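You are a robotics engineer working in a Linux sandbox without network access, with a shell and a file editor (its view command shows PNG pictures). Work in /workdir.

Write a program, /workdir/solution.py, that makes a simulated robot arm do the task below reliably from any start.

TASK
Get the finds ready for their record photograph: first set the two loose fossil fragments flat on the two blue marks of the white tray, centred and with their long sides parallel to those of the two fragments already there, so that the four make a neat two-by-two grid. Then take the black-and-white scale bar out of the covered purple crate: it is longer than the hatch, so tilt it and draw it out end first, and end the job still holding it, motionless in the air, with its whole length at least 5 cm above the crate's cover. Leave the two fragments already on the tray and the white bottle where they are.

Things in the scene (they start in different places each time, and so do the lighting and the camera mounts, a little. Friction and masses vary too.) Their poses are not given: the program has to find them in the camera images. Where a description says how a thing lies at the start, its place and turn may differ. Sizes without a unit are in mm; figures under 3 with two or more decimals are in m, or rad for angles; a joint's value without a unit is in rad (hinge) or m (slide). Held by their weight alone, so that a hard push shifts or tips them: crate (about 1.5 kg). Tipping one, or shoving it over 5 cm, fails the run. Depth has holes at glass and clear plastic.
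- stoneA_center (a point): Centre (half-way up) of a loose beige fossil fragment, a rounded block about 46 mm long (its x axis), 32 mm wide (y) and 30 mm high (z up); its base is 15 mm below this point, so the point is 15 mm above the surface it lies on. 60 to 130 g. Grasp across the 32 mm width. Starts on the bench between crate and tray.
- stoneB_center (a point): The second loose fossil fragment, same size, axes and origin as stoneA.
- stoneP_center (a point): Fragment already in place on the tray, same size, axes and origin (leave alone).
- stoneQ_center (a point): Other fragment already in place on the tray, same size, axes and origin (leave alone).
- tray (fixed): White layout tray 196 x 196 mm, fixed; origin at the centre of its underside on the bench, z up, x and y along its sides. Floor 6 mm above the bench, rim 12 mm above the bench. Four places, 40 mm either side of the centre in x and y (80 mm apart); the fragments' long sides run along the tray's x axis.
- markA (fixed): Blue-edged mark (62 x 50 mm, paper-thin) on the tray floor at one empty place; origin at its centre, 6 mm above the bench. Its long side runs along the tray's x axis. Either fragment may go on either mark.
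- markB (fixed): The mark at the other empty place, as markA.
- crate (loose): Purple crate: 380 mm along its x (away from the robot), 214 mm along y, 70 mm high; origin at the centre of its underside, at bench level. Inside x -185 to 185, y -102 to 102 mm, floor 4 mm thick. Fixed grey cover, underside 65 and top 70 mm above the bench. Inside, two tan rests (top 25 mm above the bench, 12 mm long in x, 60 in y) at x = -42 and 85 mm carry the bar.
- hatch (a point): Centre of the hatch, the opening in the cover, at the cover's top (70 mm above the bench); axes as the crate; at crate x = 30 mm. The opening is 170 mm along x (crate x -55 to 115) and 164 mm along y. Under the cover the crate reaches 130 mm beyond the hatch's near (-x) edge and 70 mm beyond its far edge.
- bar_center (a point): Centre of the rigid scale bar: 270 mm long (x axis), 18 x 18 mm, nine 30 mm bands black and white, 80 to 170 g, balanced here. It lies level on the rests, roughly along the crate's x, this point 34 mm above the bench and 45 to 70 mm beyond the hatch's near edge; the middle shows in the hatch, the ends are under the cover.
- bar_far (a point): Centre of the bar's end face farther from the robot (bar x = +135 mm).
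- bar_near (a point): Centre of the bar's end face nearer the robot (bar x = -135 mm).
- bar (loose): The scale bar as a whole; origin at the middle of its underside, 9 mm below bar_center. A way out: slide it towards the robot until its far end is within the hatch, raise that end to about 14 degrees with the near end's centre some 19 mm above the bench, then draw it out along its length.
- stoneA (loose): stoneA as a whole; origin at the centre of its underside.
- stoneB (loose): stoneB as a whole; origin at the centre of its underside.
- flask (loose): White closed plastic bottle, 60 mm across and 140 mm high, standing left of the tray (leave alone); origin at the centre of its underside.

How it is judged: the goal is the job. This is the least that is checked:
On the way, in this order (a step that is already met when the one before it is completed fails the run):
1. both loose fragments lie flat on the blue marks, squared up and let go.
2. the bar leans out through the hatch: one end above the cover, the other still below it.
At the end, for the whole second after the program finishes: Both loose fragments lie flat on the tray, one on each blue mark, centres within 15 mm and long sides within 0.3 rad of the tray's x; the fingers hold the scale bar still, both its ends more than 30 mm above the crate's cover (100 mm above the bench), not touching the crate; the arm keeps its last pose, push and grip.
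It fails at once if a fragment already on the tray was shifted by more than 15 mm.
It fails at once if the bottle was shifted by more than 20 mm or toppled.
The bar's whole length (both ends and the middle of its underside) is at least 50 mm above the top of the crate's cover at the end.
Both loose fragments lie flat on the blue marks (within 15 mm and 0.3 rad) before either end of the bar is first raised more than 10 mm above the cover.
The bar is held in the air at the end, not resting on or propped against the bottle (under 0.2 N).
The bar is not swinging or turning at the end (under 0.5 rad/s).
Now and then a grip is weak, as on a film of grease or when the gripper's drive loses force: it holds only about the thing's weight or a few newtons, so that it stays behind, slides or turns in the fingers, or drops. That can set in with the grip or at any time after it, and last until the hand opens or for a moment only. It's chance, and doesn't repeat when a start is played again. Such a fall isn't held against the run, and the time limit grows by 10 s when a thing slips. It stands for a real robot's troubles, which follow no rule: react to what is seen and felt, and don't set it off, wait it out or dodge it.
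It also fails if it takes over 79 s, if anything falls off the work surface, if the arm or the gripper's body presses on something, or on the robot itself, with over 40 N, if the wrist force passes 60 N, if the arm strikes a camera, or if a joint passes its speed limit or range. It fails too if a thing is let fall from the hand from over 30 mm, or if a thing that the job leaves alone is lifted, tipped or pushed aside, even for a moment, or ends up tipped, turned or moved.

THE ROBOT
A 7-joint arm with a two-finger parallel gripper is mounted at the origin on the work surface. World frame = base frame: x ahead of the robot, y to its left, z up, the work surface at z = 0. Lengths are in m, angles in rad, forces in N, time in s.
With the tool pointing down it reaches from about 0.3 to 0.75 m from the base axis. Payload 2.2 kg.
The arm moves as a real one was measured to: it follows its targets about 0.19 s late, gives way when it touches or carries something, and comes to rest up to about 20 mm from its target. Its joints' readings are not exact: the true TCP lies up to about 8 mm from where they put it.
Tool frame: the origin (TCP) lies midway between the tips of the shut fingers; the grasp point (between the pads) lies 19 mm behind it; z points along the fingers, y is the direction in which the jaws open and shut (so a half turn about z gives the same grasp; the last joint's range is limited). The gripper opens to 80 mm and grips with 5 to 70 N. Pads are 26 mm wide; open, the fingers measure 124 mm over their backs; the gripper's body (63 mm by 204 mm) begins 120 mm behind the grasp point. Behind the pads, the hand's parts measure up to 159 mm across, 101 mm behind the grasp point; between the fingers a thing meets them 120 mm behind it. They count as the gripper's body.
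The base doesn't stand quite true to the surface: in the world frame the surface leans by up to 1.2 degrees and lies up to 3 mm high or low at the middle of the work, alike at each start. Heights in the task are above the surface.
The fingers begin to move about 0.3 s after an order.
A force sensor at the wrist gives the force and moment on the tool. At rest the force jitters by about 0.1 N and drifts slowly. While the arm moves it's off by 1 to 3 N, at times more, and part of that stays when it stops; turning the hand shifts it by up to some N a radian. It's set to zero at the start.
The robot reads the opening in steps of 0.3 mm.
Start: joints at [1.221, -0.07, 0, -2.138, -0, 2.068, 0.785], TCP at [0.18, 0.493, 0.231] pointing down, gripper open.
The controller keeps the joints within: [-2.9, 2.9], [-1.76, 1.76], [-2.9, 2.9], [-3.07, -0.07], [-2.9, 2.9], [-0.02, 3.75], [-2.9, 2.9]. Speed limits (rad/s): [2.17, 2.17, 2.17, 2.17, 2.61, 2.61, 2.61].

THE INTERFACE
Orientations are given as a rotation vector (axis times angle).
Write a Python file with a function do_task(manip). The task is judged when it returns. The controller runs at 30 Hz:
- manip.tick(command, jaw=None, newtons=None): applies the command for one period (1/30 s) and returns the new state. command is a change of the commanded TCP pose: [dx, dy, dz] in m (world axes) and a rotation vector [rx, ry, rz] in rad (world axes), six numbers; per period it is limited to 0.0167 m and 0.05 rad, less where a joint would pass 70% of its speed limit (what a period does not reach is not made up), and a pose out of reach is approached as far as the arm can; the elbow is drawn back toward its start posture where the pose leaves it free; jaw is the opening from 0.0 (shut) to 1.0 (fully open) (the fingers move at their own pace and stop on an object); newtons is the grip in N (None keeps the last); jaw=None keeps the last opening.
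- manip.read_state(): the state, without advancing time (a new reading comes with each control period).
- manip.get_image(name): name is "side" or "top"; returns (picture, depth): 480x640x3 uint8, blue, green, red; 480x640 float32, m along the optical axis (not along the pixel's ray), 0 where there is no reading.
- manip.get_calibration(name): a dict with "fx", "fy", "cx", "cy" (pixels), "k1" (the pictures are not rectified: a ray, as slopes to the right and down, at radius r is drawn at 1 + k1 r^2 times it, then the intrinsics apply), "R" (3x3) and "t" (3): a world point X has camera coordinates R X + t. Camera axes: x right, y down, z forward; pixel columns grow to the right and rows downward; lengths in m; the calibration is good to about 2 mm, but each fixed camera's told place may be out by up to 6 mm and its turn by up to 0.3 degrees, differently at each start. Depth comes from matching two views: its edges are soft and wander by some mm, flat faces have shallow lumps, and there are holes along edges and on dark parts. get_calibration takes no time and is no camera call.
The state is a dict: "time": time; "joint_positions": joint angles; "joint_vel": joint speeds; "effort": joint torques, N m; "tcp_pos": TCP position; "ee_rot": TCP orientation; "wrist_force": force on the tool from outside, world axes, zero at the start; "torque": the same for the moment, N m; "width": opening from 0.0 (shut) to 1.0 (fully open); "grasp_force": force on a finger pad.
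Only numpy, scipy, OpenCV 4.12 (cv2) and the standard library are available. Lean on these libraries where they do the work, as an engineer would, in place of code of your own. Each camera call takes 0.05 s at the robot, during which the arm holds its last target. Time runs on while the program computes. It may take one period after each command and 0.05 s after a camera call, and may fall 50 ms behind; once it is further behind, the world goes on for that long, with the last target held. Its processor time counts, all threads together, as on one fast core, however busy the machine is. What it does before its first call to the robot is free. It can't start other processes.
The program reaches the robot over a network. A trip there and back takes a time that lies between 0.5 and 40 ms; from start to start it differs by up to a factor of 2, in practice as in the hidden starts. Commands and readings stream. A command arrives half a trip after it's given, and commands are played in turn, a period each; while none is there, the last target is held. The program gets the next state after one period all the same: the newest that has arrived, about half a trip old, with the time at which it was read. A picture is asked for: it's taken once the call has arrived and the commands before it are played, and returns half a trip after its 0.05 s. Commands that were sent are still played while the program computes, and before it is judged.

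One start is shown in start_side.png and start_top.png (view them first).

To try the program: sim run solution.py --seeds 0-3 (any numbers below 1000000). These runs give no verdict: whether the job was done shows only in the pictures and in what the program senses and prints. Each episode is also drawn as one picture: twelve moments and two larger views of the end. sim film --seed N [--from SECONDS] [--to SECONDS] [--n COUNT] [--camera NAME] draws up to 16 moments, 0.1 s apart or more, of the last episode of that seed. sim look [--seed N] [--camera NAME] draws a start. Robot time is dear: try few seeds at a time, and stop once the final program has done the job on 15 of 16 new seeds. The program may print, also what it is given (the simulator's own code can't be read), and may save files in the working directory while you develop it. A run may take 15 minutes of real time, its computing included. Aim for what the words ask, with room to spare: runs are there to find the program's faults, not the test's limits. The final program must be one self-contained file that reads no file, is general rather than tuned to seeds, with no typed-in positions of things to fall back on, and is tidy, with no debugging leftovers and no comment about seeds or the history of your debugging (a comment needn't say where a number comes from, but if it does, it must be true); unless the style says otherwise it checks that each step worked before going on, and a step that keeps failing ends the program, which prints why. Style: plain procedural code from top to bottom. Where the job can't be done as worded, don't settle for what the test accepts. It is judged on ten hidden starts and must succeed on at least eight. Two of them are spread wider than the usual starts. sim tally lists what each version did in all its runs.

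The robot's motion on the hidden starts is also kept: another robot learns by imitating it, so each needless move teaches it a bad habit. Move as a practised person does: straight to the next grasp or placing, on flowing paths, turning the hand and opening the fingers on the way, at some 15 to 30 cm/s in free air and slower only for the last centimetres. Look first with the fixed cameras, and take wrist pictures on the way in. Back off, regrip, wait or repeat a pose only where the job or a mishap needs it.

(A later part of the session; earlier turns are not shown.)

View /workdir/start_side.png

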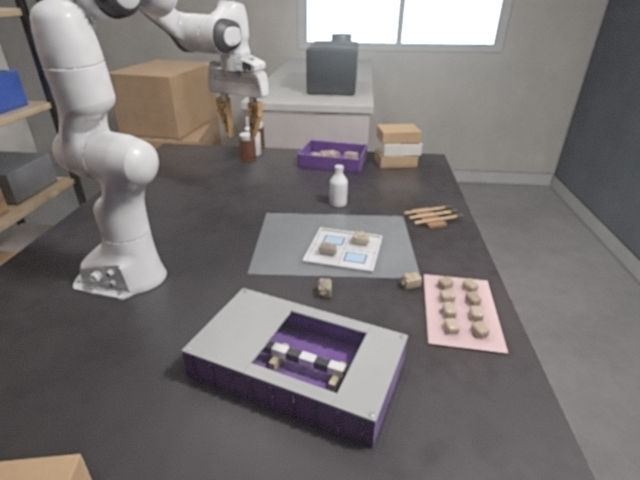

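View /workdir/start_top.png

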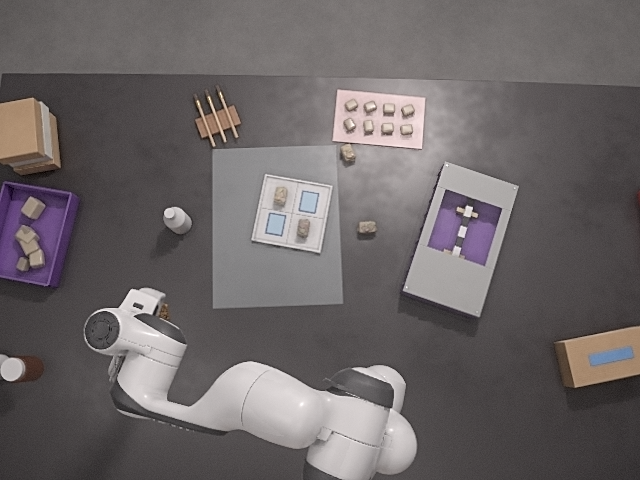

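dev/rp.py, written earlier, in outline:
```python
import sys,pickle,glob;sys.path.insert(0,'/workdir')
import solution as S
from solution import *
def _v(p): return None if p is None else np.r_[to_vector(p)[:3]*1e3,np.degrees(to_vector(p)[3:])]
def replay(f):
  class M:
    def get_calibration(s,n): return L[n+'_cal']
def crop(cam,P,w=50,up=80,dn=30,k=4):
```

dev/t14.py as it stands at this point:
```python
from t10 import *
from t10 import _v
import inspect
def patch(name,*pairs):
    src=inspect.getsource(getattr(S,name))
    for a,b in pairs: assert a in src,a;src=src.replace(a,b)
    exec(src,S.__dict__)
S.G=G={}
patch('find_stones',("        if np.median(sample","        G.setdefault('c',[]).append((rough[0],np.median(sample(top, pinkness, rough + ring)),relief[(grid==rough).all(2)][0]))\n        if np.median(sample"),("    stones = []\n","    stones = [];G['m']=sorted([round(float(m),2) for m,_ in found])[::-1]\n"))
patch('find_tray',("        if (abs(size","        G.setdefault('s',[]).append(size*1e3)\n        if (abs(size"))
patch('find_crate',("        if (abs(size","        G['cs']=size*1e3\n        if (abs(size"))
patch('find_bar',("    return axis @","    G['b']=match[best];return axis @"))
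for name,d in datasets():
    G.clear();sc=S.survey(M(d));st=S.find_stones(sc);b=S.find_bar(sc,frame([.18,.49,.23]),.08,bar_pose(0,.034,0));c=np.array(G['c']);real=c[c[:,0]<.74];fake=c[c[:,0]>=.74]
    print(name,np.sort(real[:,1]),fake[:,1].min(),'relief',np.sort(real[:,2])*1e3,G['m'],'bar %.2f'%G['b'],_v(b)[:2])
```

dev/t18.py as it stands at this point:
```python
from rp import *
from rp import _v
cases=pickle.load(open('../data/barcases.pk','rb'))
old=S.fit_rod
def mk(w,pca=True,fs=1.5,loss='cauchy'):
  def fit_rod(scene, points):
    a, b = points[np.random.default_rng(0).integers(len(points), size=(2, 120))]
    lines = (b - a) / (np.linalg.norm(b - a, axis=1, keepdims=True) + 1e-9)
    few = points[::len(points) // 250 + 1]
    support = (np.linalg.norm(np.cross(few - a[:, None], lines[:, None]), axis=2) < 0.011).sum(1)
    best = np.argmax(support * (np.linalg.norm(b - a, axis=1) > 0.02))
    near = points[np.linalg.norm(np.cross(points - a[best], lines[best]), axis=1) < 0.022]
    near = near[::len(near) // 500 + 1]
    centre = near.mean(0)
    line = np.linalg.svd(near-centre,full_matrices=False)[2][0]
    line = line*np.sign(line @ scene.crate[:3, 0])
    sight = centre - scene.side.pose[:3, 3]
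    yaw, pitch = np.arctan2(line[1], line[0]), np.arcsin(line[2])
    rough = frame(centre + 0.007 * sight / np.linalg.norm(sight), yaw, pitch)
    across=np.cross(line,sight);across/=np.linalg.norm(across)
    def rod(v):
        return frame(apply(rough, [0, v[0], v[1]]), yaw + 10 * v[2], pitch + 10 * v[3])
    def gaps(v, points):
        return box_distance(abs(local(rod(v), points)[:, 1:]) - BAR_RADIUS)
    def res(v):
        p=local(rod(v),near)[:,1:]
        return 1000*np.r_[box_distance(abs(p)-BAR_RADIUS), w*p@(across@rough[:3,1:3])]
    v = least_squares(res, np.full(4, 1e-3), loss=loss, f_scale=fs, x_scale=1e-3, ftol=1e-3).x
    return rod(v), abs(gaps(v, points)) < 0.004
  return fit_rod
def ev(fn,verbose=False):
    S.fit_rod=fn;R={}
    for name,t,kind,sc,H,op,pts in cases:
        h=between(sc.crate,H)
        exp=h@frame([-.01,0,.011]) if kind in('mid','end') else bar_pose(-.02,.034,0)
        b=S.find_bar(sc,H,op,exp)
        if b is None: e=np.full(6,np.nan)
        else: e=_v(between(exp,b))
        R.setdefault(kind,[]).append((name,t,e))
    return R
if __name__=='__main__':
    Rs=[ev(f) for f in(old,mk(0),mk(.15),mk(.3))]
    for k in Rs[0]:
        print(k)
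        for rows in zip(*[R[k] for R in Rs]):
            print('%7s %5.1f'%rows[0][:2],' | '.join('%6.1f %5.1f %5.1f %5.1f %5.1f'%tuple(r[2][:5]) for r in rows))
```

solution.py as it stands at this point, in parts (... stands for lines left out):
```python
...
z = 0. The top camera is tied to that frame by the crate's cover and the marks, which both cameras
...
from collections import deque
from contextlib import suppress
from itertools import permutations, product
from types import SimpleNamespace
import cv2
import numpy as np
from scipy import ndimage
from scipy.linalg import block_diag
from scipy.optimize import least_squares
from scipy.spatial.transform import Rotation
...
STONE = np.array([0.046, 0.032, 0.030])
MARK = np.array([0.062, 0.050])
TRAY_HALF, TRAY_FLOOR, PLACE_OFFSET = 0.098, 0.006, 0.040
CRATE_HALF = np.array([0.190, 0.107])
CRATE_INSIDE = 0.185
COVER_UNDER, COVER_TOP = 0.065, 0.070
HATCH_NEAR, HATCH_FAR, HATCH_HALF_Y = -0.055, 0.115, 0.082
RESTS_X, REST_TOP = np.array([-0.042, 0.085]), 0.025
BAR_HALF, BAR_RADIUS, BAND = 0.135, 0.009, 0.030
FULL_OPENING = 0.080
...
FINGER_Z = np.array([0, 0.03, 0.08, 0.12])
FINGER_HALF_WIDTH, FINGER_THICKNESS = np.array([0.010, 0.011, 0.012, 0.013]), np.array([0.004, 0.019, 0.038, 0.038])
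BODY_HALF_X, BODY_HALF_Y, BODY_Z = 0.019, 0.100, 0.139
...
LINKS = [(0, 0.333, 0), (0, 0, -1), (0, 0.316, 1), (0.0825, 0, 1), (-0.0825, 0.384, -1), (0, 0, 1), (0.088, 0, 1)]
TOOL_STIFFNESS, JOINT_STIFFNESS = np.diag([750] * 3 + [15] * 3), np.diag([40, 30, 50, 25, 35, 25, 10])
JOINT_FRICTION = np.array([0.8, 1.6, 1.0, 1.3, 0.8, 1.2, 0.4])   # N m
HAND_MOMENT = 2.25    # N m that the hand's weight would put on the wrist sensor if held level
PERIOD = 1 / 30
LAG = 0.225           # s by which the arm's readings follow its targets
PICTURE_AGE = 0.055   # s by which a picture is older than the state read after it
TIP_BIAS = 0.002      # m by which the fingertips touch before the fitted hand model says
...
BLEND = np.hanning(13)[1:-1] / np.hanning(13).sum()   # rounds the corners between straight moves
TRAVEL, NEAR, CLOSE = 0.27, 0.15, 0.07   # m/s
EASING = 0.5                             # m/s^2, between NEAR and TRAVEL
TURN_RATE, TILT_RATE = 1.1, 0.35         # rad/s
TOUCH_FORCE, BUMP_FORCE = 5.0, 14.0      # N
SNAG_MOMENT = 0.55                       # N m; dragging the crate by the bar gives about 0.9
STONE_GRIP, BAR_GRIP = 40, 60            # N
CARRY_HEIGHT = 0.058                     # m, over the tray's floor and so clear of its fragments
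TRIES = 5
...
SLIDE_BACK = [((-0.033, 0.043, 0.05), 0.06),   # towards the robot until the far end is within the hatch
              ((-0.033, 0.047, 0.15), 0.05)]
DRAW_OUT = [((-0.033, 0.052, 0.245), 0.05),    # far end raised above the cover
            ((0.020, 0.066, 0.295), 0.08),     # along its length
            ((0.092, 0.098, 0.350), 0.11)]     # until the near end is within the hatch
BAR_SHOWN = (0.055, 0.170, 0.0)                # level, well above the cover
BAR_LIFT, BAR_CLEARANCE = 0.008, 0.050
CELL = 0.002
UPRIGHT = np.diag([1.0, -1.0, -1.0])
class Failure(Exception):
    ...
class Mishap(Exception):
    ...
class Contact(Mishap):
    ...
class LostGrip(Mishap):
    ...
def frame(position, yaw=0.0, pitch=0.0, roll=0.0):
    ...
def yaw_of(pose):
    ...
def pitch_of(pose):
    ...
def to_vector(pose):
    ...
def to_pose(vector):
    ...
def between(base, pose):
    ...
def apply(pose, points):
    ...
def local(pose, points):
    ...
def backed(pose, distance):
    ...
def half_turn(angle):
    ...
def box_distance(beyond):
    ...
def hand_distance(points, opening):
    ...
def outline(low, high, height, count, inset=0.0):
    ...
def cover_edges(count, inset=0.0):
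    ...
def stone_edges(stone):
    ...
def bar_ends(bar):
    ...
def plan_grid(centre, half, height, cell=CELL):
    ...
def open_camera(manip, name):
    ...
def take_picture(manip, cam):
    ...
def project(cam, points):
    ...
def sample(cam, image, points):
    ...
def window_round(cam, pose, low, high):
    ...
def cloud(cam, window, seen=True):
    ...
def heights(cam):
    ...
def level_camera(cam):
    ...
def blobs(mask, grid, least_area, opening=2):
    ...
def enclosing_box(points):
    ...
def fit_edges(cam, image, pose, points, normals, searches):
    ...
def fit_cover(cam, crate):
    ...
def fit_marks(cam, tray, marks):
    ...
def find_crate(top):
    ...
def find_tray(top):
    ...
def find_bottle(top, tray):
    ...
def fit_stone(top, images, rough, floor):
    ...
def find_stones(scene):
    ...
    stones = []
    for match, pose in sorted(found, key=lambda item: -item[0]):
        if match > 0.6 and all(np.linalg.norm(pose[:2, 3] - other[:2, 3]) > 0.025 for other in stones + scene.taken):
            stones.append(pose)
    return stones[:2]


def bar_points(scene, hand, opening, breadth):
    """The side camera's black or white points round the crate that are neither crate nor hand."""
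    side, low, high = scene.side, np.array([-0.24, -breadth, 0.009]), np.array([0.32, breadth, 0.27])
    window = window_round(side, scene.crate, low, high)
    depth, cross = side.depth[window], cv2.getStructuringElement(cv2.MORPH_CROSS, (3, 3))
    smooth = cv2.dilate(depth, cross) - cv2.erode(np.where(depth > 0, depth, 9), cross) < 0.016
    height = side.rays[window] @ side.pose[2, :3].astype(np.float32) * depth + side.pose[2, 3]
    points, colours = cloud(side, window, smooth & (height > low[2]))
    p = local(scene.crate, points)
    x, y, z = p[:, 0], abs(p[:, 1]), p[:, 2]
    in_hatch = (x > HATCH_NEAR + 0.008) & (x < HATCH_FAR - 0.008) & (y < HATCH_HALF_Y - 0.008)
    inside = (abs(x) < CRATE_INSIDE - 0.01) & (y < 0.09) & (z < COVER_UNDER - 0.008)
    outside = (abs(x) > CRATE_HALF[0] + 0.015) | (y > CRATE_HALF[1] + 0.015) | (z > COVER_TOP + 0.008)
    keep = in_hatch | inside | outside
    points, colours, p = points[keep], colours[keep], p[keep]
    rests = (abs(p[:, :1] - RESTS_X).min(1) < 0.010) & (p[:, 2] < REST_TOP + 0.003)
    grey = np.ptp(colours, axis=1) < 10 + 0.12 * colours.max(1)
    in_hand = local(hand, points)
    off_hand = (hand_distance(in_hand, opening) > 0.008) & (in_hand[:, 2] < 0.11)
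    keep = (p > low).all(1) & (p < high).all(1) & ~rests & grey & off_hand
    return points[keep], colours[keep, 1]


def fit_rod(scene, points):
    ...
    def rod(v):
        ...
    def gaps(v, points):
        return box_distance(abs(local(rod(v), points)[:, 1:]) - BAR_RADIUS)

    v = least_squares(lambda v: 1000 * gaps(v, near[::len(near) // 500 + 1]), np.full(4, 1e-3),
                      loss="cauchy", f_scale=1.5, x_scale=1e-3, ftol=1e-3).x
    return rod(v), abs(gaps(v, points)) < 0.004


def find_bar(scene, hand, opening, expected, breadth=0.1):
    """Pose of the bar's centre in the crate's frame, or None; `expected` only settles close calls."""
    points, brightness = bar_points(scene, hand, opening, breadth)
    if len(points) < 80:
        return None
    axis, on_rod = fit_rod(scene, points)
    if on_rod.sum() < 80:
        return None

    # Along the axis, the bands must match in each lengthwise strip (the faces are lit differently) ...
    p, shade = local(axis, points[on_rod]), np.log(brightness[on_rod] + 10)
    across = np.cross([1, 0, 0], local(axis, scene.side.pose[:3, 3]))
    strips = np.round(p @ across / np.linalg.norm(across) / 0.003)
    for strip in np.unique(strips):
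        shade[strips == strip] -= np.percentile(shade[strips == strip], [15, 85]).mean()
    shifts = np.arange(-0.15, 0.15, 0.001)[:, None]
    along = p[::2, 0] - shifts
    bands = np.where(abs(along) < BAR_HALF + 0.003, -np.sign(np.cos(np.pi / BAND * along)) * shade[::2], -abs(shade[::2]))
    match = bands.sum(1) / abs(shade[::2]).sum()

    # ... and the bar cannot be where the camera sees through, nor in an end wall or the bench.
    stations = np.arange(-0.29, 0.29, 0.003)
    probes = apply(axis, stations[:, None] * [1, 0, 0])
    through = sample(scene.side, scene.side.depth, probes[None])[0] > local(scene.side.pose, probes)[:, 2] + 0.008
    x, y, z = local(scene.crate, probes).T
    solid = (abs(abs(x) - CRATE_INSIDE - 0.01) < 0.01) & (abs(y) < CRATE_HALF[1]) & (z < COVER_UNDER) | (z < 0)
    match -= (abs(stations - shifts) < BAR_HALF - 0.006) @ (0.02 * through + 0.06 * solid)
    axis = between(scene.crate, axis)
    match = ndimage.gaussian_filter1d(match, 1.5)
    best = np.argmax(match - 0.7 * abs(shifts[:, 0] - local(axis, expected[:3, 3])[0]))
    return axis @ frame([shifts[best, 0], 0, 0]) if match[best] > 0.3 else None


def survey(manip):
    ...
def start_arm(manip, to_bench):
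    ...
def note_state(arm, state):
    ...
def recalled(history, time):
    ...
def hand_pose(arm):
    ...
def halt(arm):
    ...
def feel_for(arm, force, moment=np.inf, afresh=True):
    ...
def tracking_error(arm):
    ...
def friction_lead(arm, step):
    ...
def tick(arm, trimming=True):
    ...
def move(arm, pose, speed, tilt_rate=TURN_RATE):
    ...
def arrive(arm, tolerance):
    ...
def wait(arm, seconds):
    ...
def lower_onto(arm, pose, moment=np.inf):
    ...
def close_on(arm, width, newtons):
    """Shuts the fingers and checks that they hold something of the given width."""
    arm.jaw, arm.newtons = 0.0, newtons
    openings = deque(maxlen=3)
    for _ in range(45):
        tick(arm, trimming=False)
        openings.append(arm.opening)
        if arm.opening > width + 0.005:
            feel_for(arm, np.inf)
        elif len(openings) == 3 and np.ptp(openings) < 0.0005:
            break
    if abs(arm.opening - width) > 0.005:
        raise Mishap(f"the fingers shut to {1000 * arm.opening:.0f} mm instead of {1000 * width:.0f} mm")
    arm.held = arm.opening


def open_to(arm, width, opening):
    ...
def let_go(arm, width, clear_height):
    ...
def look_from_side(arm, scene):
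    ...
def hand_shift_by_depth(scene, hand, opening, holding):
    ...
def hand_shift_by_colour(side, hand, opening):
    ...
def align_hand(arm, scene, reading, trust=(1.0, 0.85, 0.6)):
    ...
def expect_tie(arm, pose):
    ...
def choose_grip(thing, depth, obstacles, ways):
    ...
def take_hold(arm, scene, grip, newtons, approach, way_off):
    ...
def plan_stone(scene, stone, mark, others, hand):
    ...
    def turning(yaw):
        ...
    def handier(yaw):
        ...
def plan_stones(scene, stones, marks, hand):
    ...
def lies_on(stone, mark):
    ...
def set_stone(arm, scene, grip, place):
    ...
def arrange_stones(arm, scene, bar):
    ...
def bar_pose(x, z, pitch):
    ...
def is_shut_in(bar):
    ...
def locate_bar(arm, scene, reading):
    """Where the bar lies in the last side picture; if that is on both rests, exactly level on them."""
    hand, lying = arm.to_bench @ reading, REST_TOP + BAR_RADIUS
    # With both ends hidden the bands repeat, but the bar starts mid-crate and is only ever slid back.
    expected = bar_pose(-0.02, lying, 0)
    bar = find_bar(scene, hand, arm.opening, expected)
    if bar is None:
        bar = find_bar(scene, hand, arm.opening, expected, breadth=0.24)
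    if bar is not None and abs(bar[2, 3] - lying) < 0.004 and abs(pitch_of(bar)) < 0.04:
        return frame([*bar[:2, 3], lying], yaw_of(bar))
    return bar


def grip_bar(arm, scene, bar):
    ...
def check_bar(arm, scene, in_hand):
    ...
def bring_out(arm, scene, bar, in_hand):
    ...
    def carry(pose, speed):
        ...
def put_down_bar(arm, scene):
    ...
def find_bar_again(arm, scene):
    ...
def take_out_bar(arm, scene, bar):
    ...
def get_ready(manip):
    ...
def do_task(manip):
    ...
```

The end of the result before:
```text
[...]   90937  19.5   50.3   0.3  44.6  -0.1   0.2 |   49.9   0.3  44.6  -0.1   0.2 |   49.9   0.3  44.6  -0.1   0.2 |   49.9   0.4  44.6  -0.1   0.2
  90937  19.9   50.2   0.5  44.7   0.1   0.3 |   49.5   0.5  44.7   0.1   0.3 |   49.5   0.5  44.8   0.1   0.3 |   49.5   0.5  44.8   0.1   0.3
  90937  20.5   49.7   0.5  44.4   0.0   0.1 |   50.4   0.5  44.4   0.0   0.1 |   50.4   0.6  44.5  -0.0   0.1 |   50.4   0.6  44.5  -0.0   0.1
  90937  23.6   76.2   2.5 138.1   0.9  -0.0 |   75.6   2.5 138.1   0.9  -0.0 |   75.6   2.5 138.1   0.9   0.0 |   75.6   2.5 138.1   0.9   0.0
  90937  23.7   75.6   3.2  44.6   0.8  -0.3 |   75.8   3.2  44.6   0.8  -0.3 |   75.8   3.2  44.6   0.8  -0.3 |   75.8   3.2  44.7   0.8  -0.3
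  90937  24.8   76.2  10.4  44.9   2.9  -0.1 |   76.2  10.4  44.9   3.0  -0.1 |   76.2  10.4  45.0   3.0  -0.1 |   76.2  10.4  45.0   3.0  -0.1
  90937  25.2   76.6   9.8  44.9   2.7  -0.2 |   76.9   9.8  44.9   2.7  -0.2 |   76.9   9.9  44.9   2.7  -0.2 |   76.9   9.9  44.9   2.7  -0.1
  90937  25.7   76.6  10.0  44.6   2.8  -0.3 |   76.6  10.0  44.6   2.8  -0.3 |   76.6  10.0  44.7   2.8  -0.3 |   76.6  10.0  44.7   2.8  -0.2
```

```bash
cd /workdir/dev && cat > t19.py <<'E'
from rp import *
cases=pickle.load(open('../data/barcases.pk','rb'))
for name,t,kind,sc,H,op,pts in cases:
    if kind in('start','mid') or name=='86234':
        p=local(sc.crate,pts);out=(abs(p[:,0])>.2)&(p[:,2]<.08)
        print(name,'%.1f'%t,kind,len(p),'outside',out.sum(),(p[out].min(0)*1e3,p[out].max(0)*1e3) if out.any() else '')
E
python3 t19.py
```

```text
101018 0.2 start 867 outside 5 (array([-226.6,  -81.9,    9.2]), array([-209.1,   60.9,   12.2]))
101018 21.1 mid 582 outside 5 (array([-227.4,  -57.7,   10. ]), array([-222.8,   82.5,   11.5]))
106688 0.2 start 1047 outside 4 (array([-229.1,  -79.2,   10.3]), array([-226.6,  -76. ,   14.6]))
111445 0.2 start 1130 outside 1 (array([-223.1,  -86.1,    9.5]), array([-223.1,  -86.1,    9.5]))
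111445 21.5 mid 735 outside 0 
114457 0.2 start 1086 outside 129 (array([210.1, -79.7,   9. ]), array([319.7, 100. ,  29.3]))
118430 0.1 start 991 outside 19 (array([-211.2,  -58.4,    9.6]), array([215.5,  64. ,  14.8]))
118430 24.0 mid 757 outside 3 (array([-207. ,  -66.2,    9.9]), array([216. ,  72.9,  12.6]))
125560 0.2 start 991 outside 2 (array([-227.2,  -85.6,    9.2]), array([-226.4,  -84.6,   10.7]))
125560 22.2 mid 676 outside 4 (array([-233.6,  -96.8,    9.1]), array([-207.9,  -81.6,   13.7]))
149190 0.2 start 852 outside 61 (array([-206.3,  -41. ,    9.1]), array([293.6,  99.8,  29.6]))
149190 14.1 mid 612 outside 61 (array([208.1, -76.8,   9.1]), array([318.8,  99.8,  29.3]))
149190 30.3 mid 592 outside 61 (array([-205.5,   17.5,    9. ]), array([319.3,  97.1,  28.9]))
149190 39.0 mid 593 outside 52 (array([-205.6,  -25.7,    9.2]), array([319.8,  98.9,  28.5]))
69242 0.2 start 767 outside 13 (array([-217.8,  -47.4,    9.2]), array([208.7,  92.7,  14.8]))
69242 21.7 mid 573 outside 11 (array([-217.9,  -69.3,    9.8]), array([-206.7,   49.2,   19. ]))
73916 0.2 start 729 outside 70 (array([214.4, -73. ,   9.1]), array([319.4,  74.1,  28.5]))
73916 20.5 mid 426 outside 46 (array([272.2, -73.1,   9.1]), array([319.9,  66.7,  27.6]))
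81877 0.2 start 912 outside 52 (array([210.7, -75.6,   9. ]), array([310. , 100. ,  27.7]))
81877 21.2 mid 628 outside 52 (array([208.1, -76.5,   9. ]), array([301.4,  99.8,  29.7]))
84294 0.2 start 697 outside 4 (array([-238. ,  -55.9,    9.8]), array([-235.3,  -37.1,   13.1]))
84294 8.6 mid 528 outside 6 (array([-238.1,   -5.1,   10.1]), array([-235.3,   50.2,   12.2]))
84294 16.2 mid 524 outside 1 (array([-234.4,  -56.1,   14.8]), array([-234.4,  -56.1,   14.8]))
86234 0.2 start 864 outside 225 (array([207.6, -77.1,   9. ]), array([314.8,  91. ,  31.6]))
86234 20.5 mid 636 outside 229 (array([209.2, -73. ,   9.1]), array([319.9,  96.8,  30.5]))
86234 20.6 mid 688 outside 250 (array([212.9, -67.9,   9. ]), array([320. ,  94.1,  31.7]))
86234 22.8 again 783 outside 249 (array([220.2, -78.4,   9. ]), array([319.8,  93.3,  31. ]))
86234 23.2 again 753 outside 251 (array([208.3, -75.7,   9. ]), array([319.8,  98.4,  30.9]))
86234 27.8 mid 691 outside 262 (array([218.8, -77.5,   9. ]), array([319.9,  93.3,  29.4]))
86234 27.9 mid 657 outside 262 (array([207.6, -77.1,   9. ]), array([320. ,  96.1,  30.5]))
86234 30.2 again 786 outside 257 (array([222.6, -61.4,   9. ]), array([320. ,  98.9,  29.2]))
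86234 30.6 again 785 outside 273 (array([209.6, -71.3,   9. ]), array([319.7,  97.3,  31.4]))
86234 33.6 mid 717 outside 277 (array([211.5, -81.8,   9.1]), array([319.9,  99.5,  30.7]))
86234 33.8 mid 695 outside 267 (array([220.1, -79.5,   9. ]), array([319.9,  95.1,  31.9]))
86234 36.0 again 757 outside 243 (array([239.3, -77. ,   9. ]), array([320. , 100. ,  29.5]))
86234 36.4 again 783 outside 251 (array([221.2, -79.2,   9. ]), array([319.8,  98.4,  31. ]))
86234 39.4 mid 705 outside 262 (array([207.6, -79.1,   9. ]), array([319.9,  95.1,  30. ]))
86234 42.8 end 1094 outside 251 (array([215.8, -72.7,   9.1]), array([319. ,  95.1,  29.9]))
90937 0.2 start 989 outside 9 (array([-213.4,  -42.5,    9. ]), array([319.7,  90. ,  15.3]))
90937 7.0 mid 675 outside 16 (array([-212.7,  -68.1,    9.1]), array([317.4,  71.4,  15.5]))
90937 14.3 mid 699 outside 10 (array([-213.7,  -61.9,    9.4]), array([212.4,  43. ,  15.4]))
91346 0.1 start 902 outside 56 (array([217.1,  -7.5,   9. ]), array([318.9,  99.9,  31.7]))
91346 25.5 mid 743 outside 167 (array([207.2, -76.8,   9. ]), array([319.9,  99.8,  32.4]))
94882 0.1 start 996 outside 5 (array([-208.4,  -31.4,   12.2]), array([210.5,  65.6,  15.8]))
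97392 0.1 start 925 outside 147 (array([218.2, -45.4,   9.1]), array([319.5,  97.1,  29.6]))
99818 0.2 start 1065 outside 13 (array([-215.2,  -43.6,    9.3]), array([208.8,  96.2,  15.4]))
99818 22.8 mid 755 outside 5 (array([-215.7,  -56.1,    9.4]), array([206.5,  27.9,  13.5]))
```

```bash
cd /workdir && cp solution.py dev/v5.py && python3 - <<'E'
s=open('solution.py').read()
def rep(a,b):
    global s
    assert s.count(a)==1,a
    s=s.replace(a,b)
rep('''def bar_points(scene, hand, opening, breadth):
    """The side camera's black or white points round the crate that are neither crate nor hand."""
    side, low''','''def bar_points(scene, hand, opening, on_bench):
    """The side camera's black or white points round the crate that are neither crate nor hand.

    What lies low outside the crate is clutter, unless the bar is being looked for on the bench.
    """
    breadth = 0.24 if on_bench else 0.1
    side, low''')
rep("keep = in_hatch | inside | outside\n","keep = in_hatch | inside | outside & (on_bench | (z > 0.045))\n")
rep("def find_bar(scene, hand, opening, expected, breadth=0.1):","def find_bar(scene, hand, opening, expected, on_bench=False):")
rep("bar_points(scene, hand, opening, breadth)\n","bar_points(scene, hand, opening, on_bench)\n")
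rep("expected, breadth=0.24)","expected, on_bench=True)")
rep("    if abs(arm.opening - width) > 0.005:\n","    if not width - 0.008 < arm.opening < width + 0.005:   # the pads give a few millimetres\n")
open('solution.py','w').write(s)
E
cd dev && cat > t20.py <<'E'
from t18 import *
R=ev(old)
for k in R:
    print(k)
    for r in R[k]:
        if k!='again' or r[0]=='86234' or np.isnan(r[2][0]): print('%7s %5.1f'%r[:2],'%6.1f %5.1f %5.1f %5.1f %5.1f'%tuple(r[2][:5]))
E
python3 t20.py; python3 t14.py 2>&1 | awk '{print $1, $(NF-3), $(NF-2), $(NF-1), $NF}'
```

```text
start
 101018   0.2   24.1  -3.5  -1.9  -0.5   0.3
 106688   0.2   11.7   5.9  -1.1  -2.2   0.2
 111445   0.2   14.6  -0.2   0.0   0.3   0.3
 114457   0.2   24.4   1.3   0.6  -2.5  -0.3
 118430   0.1   18.9  -1.9  -0.9  -2.4  -0.1
 125560   0.2   18.8  -4.0  -0.8   2.8   0.2
 149190   0.2   24.8   6.4  -0.2  -1.8  -0.4
  69242   0.2   33.6  -0.1  -1.5   1.0   0.7
  73916   0.2   26.5  -3.8  -0.7   2.3  -0.1
  81877   0.2   25.2   2.3   0.4   1.0   0.1
  84294   0.2   25.1   4.2  -1.3  -0.8   0.4
  86234   0.2   34.7   1.6  -1.7   2.8   0.9
  90937   0.2   21.0   6.3  -0.1   2.1  -0.8
  91346   0.1   14.4   5.3  -0.7  -2.0   0.4
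  94882   0.1   10.9  -2.9  -0.9   2.1   0.3
  97392   0.1   30.5   1.0  -1.1  -1.9  -0.2
  99818   0.2   17.2   4.1  -0.1  -0.2  -0.8
mid
 101018  21.1   -0.4   0.3   2.3   0.3  -0.8
 111445  21.5    0.3   1.0   3.0  -0.3  -0.4
 118430  24.0   -1.0   0.6   0.6   0.5   0.6
 125560  22.2    1.7  -1.5   0.8   0.1   1.1
 149190  14.1   -1.1   1.1  -1.2   0.4   0.6
 149190  30.3   -3.2   1.2   0.4  -0.8  -0.5
 149190  39.0  -14.1   1.0  -2.8   0.3  -0.4
  69242  21.7    0.8  -0.5   1.6   1.2   0.3
  73916  20.5    0.5  -0.1   2.6   0.6  -1.8
  81877  21.2   -0.5   1.1   2.4   0.4  -0.4
  84294   8.6    2.6  -1.3  -0.4   0.7   0.3
  84294  16.2   -2.0  -1.2  -1.9   0.6  -0.7
  86234  20.5    0.8  -0.3   0.4   0.3  -0.3
  86234  20.6    0.5   0.1   1.6   0.4  -0.4
  86234  27.8   -0.1  -0.1  -2.7   0.9   3.9
  86234  27.9    0.1  -0.4  -2.0   0.6   3.1
  86234  33.6   -1.2  -0.5  -2.8   1.5   0.8
  86234  33.8   -2.1  -0.2  -2.5   1.6   0.4
  86234  39.4    1.1  -0.2   0.0   1.3   0.4
  90937   7.0   -2.2   1.8   2.3  -0.2  -0.5
  90937  14.3   -7.2   2.4   1.6   0.4  -1.1
  91346  25.5   -0.2  -0.2   0.3   0.8   0.3
  99818  22.8   -1.2   1.0   1.9   0.2  -0.4
end
 101018  24.4    0.9   1.9   1.2   0.5   0.1
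 111445  24.9   -0.0   1.8   1.1   0.7   0.3
 118430  27.4    0.4   1.7   0.5   0.8   0.5
 125560  25.6    1.9   1.0   1.6   0.8  -0.1
  69242  25.1    1.7   2.2   0.6   0.5   0.1
  73916  23.9    0.6   1.9   0.8   0.7  -0.2
  81877  24.7    1.2   1.7   0.3   0.8   0.2
  84294  31.1   10.9   0.9  -4.1   0.3  -0.3
  86234  42.8    2.5   1.6  -0.7   2.0   0.6
  90937  28.7   10.6   1.5  -3.7   0.6   0.5
  91346  28.9    0.4   1.6  -0.4   0.5  -0.1
  99818  26.2   -0.3   1.8   0.9   0.6  -0.2
again
  86234  22.8   -8.8   3.0  -1.6  -1.5  -0.5
  86234  23.2   -9.0   2.3  -1.2  -1.3  -0.7
  86234  30.2   -8.4  -1.1  -1.7  -0.1  -0.4
  86234  30.6   -8.5  -0.7  -2.3  -0.6   0.2
  86234  36.0   -8.6  -3.0  -2.1   0.3  -0.2
  86234  36.4   -8.7  -3.8  -1.5   1.0   0.1
122428.pkl bar 0.93 [-2.2 -0.7]
_74543.pkl 0.93 [ 2.8 -4.3]
_91346.pkl bar 0.93 [-5.9 5.2]
_97860.pkl bar 0.91 [9.1 5.2]
_79248.pkl bar 0.92 [-8.1 -1.4]
122043.pkl bar 0.92 [3.5 3.3]
_75331.pkl 0.93 [ 5.4 -1.6]
127762.pkl bar 0.93 [-7.7 -1.6]
_71690.pkl bar 0.95 [-1.9 4.4]
109815.pkl bar 0.95 [10.9 -0.7]
_74189.pkl 0.92 [14.4 2. ]
114804.pkl bar 0.94 [7.7 5.2]
101018.pkl 0.93 [ 4.1 -3.5]
106688.pkl bar 0.81 [-8.3 5.9]
111445.pkl bar 0.84 [-4.3 -0.2]
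114457.pkl bar 0.89 [4.4 1.3]
118430.pkl bar 0.94 [-1.1 -1.9]
125560.pkl bar 0.93 [-0.1 -3.9]
149190.pkl bar 0.94 [5.4 6.1]
_69242.pkl 0.91 [13.6 -0. ]
_73916.pkl 0.91 [ 6.6 -3.8]
_81877.pkl bar 0.90 [5.1 2.3]
_84294.pkl bar 0.92 [5.2 4.2]
_86234.pkl bar 0.93 [14.6 1.6]
_90937.pkl bar 0.93 [1.1 6.1]
_91346.pkl bar 0.92 [-5.6 5.3]
_94882.pkl bar 0.94 [-9.1 -2.9]
_97392.pkl 0.92 [10.5 1. ]
_99818.pkl bar 0.93 [-2. 4.2]
```

```bash
cd /workdir && sim run solution.py --seeds 104-107 | grep -v printed
```

```text
seed 104: ran (28.04 s, 0.12 s of it while the program computed)
  peaks (forces smoothed over 0.04 s; joint_speed as a share of its limit): {'wrist_N': 2.35, 'joint_speed': 0.48}
    Done: both fragments are on their marks and the bar is held above the crate.
seed 105: ran (23.89 s, 0.14 s of it while the program computed)
  peaks (forces smoothed over 0.04 s; joint_speed as a share of its limit): {'wrist_N': 5.03, 'joint_speed': 0.43}
    Done: both fragments are on their marks and the bar is held above the crate.
seed 106: ran (26.03 s, 0.12 s of it while the program computed)
  peaks (forces smoothed over 0.04 s; joint_speed as a share of its limit): {'wrist_N': 2.33, 'joint_speed': 0.51}
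    Done: both fragments are on their marks and the bar is held above the crate.
seed 107: ran (25.8 s, 0.13 s of it while the program computed)
  peaks (forces smoothed over 0.04 s; joint_speed as a share of its limit): {'wrist_N': 4.57, 'joint_speed': 0.6}
    Done: both fragments are on their marks and the bar is held above the crate.
seed 104 drawn, picture: /workdir/pics/film_49_104.png
seed 105 drawn, picture: /workdir/pics/film_49_105.png
seed 106 drawn, picture: /workdir/pics/film_49_106.png
seed 107 drawn, picture: /workdir/pics/film_49_107.png
4 run
```

```bash
cd /workdir && cat > dev/ends.py <<'E'
import sys,glob,cv2,numpy as np,os
rows=[]
for s in sys.argv[1:]:
    f=max(glob.glob(f'/workdir/pics/film_*_{s}.png'),key=os.path.getmtime);im=cv2.imread(f)
    top=im[675:,:600];side=im[675:,600:]
    a=cv2.resize(top[130:290,120:320],None,fx=2.5,fy=2.5,interpolation=cv2.INTER_CUBIC)
    b=cv2.resize(side[150:450,130:505],(500,400),interpolation=cv2.INTER_CUBIC)
    cv2.putText(a,s,(5,25),0,.8,(0,255,255),2);rows.append(np.vstack([a,b]))
cv2.imwrite('/workdir/pics/ends.png',np.hstack(rows))
E
python3 dev/ends.py 104 105 106 107
```

View /workdir/pics/ends.png

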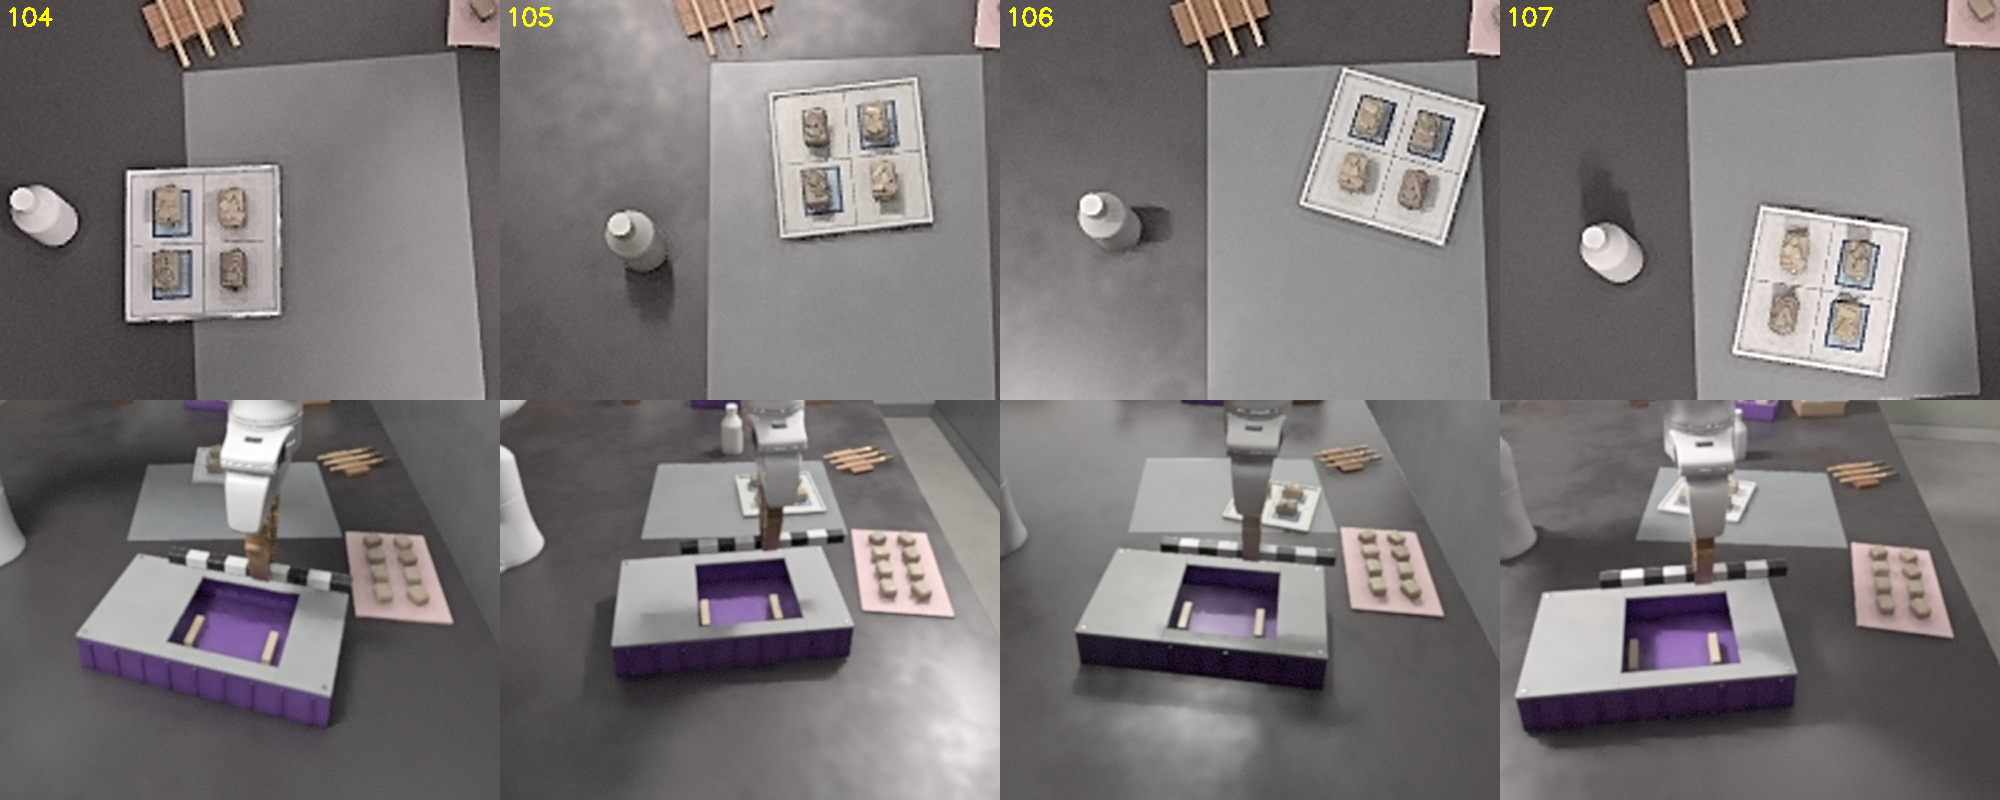

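```bash
cd /workdir && sim run solution.py --seeds 108-111 | grep -v -e printed -e drawn; python3 dev/ends.py 108 109 110 111
```

View /workdir/pics/ends.png

```text
seed 108: ran (25.59 s, 0.12 s of it while the program computed)
  peaks (forces smoothed over 0.04 s; joint_speed as a share of its limit): {'wrist_N': 2.1, 'joint_speed': 0.39}
    Done: both fragments are on their marks and the bar is held above the crate.
seed 109: ran (28.05 s, 0.12 s of it while the program computed)
  peaks (forces smoothed over 0.04 s; joint_speed as a share of its limit): {'wrist_N': 2.42, 'joint_speed': 0.5}
    Done: both fragments are on their marks and the bar is held above the crate.
seed 110: ran (25.63 s, 0.12 s of it while the program computed)
  peaks (forces smoothed over 0.04 s; joint_speed as a share of its limit): {'wrist_N': 5.38, 'joint_speed': 0.35}
    Done: both fragments are on their marks and the bar is held above the crate.
seed 111: ran (26.37 s, 0.12 s of it while the program computed)
  peaks (forces smoothed over 0.04 s; joint_speed as a share of its limit): {'wrist_N': 8.32, 'joint_speed': 0.59}
    Done: both fragments are on their marks and the bar is held above the crate.
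4 run
```

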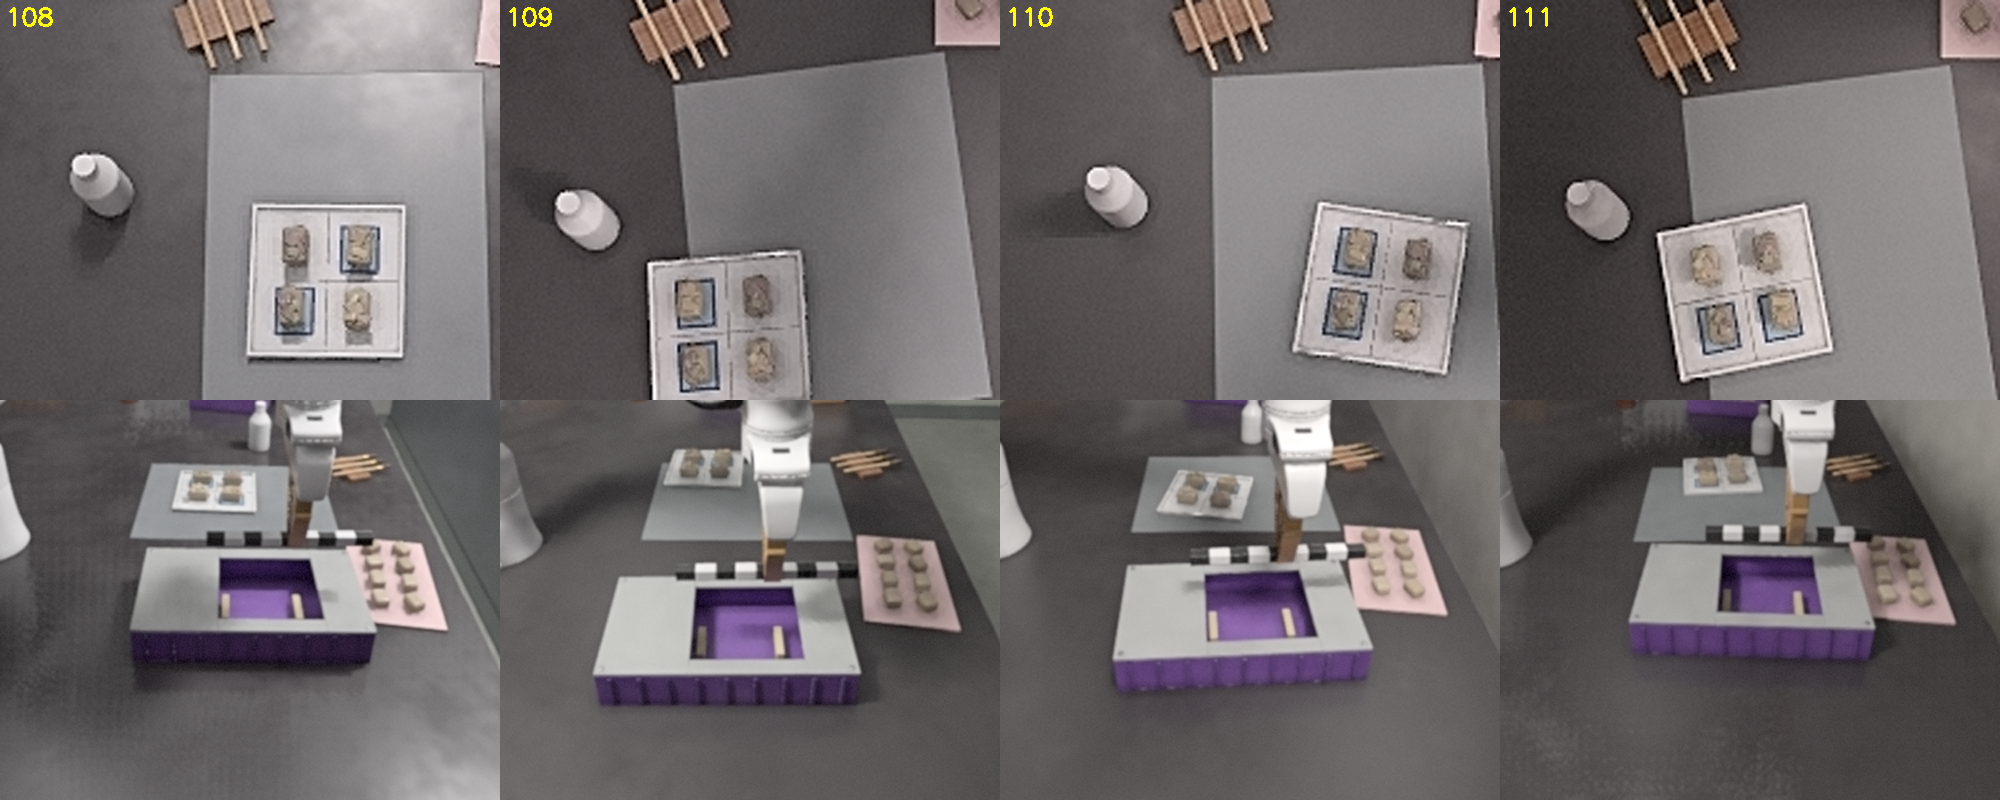

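```bash
cd /workdir && sim run solution.py --seeds 112-115 | grep -v -e printed -e drawn; python3 dev/ends.py 112 113 114 115
```

View /workdir/pics/ends.png

```text
seed 112: ran (25.32 s, 0.12 s of it while the program computed)
  peaks (forces smoothed over 0.04 s; joint_speed as a share of its limit): {'wrist_N': 9.68, 'joint_speed': 0.32}
    Done: both fragments are on their marks and the bar is held above the crate.
seed 113: ran (26.81 s, 0.12 s of it while the program computed)
  peaks (forces smoothed over 0.04 s; joint_speed as a share of its limit): {'wrist_N': 2.42, 'joint_speed': 0.6}
    Done: both fragments are on their marks and the bar is held above the crate.
seed 114: ran (28.52 s, 0.12 s of it while the program computed)
  peaks (forces smoothed over 0.04 s; joint_speed as a share of its limit): {'wrist_N': 10.25, 'joint_speed': 0.57}
    On lifting, the grip went weak; gripping again.
    Done: both fragments are on their marks and the bar is held above the crate.
seed 115: ran (25.17 s, 0.12 s of it while the program computed)
  peaks (forces smoothed over 0.04 s; joint_speed as a share of its limit): {'wrist_N': 2.1, 'joint_speed': 0.58}
    Done: both fragments are on their marks and the bar is held above the crate.
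4 run
```

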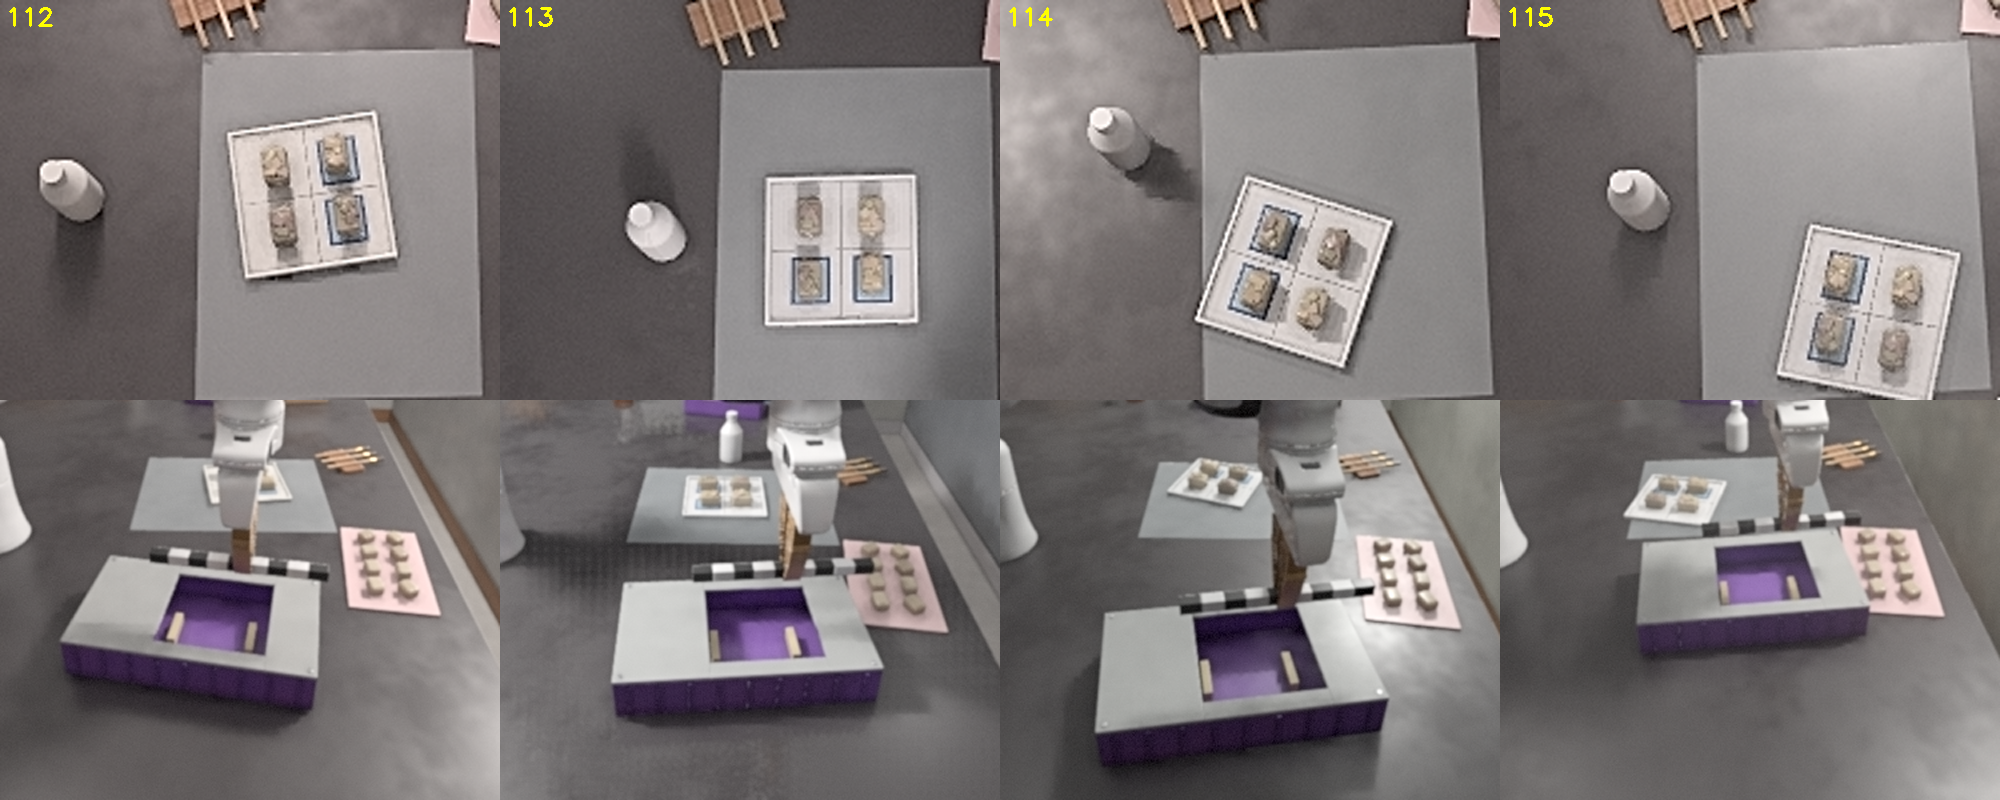

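```bash
cd /workdir && sim run solution.py --seeds 116-119 | grep -v -e printed -e drawn; python3 dev/ends.py 116 117 118 119; sim tally | tail -4
```

View /workdir/pics/ends.png

```text
seed 116: ran (25.74 s, 0.13 s of it while the program computed)
  peaks (forces smoothed over 0.04 s; joint_speed as a share of its limit): {'wrist_N': 4.75, 'joint_speed': 0.58}
    Done: both fragments are on their marks and the bar is held above the crate.
seed 117: ran (25.81 s, 0.12 s of it while the program computed)
  peaks (forces smoothed over 0.04 s; joint_speed as a share of its limit): {'wrist_N': 8.79, 'joint_speed': 0.6}
    Done: both fragments are on their marks and the bar is held above the crate.
seed 118: ran (27.72 s, 0.12 s of it while the program computed)
  peaks (forces smoothed over 0.04 s; joint_speed as a share of its limit): {'wrist_N': 7.71, 'joint_speed': 0.45}
    Done: both fragments are on their marks and the bar is held above the crate.
seed 119: ran (28.21 s, 0.12 s of it while the program computed)
  peaks (forces smoothed over 0.04 s; joint_speed as a share of its limit): {'wrist_N': 6.69, 'joint_speed': 0.36}
    On lifting, the grip went weak; gripping again.
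    Done: both fragments are on their marks and the bar is held above the crate.
4 run
version 11, dev/traced.py: 3 runs, on seeds 24-26; peak wrist force 21 N, highest fall 45 mm, largest shift of a thing to be left alone 0 mm
version 12, solution.py: 4 runs, on seeds 100-103; peak wrist force 4 N, highest fall 3 mm, largest shift of a thing to be left alone 0 mm
version 13, dev/traced.py: 1 runs, on seeds 100; peak wrist force 5 N, highest fall 2 mm, largest shift of a thing to be left alone 0 mm
version 14, solution.py as it stands: 16 runs, on seeds 104-119; peak wrist force 10 N, highest fall 2 mm, largest shift of a thing to be left alone 0 mm
```

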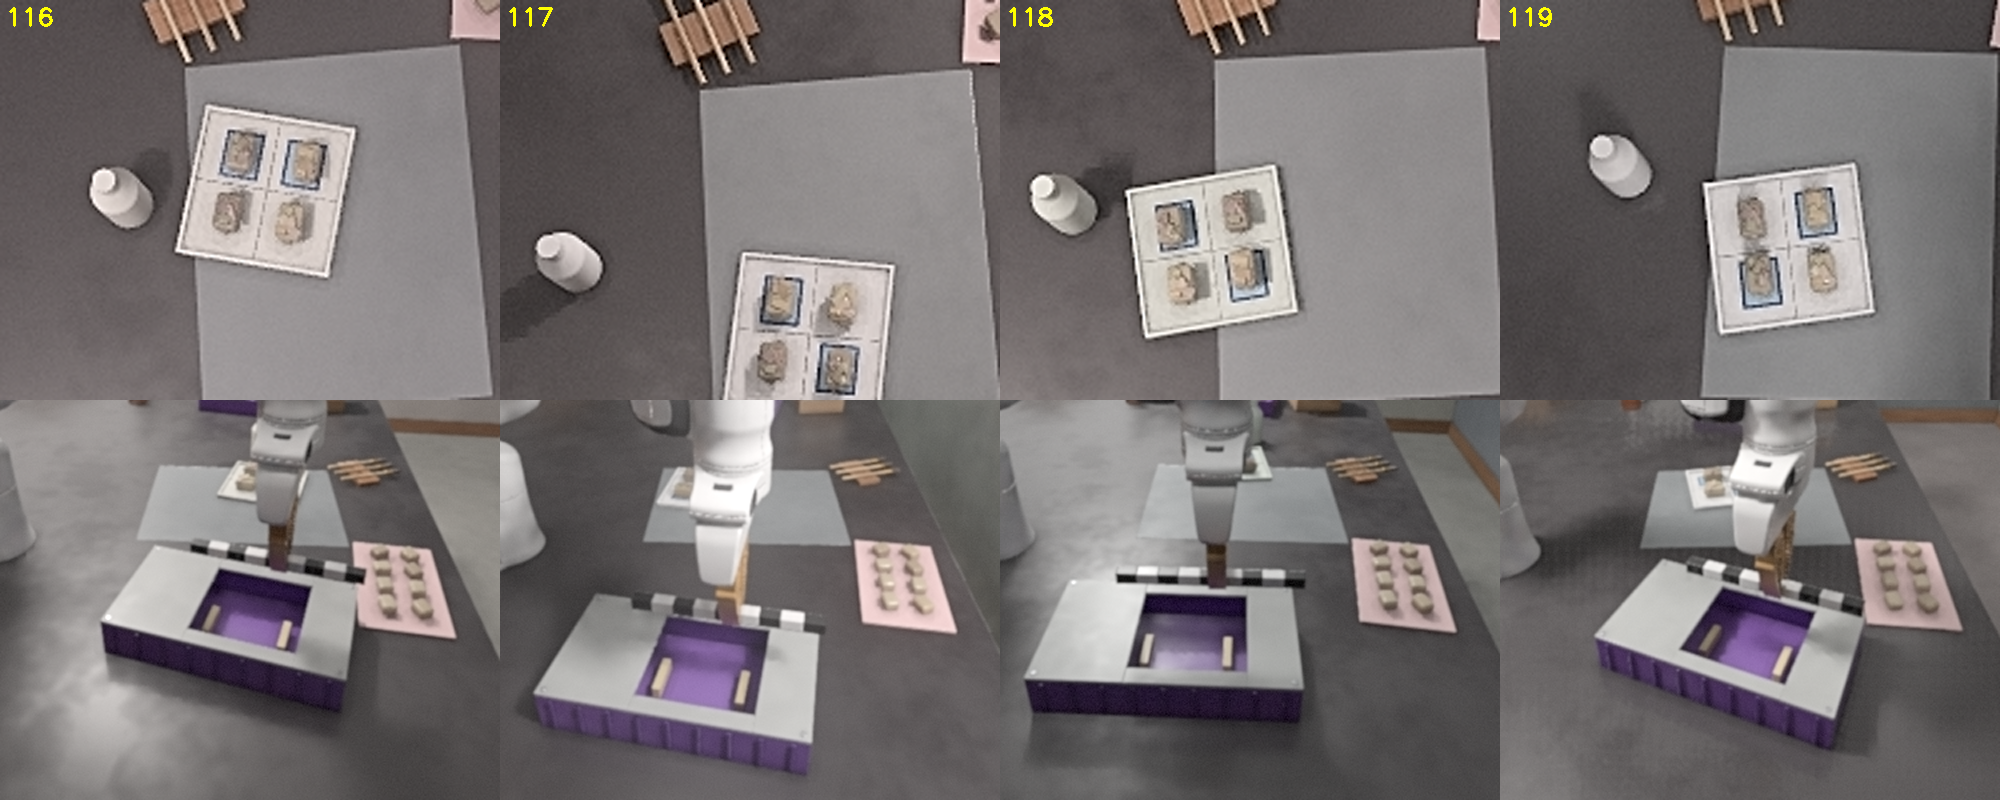

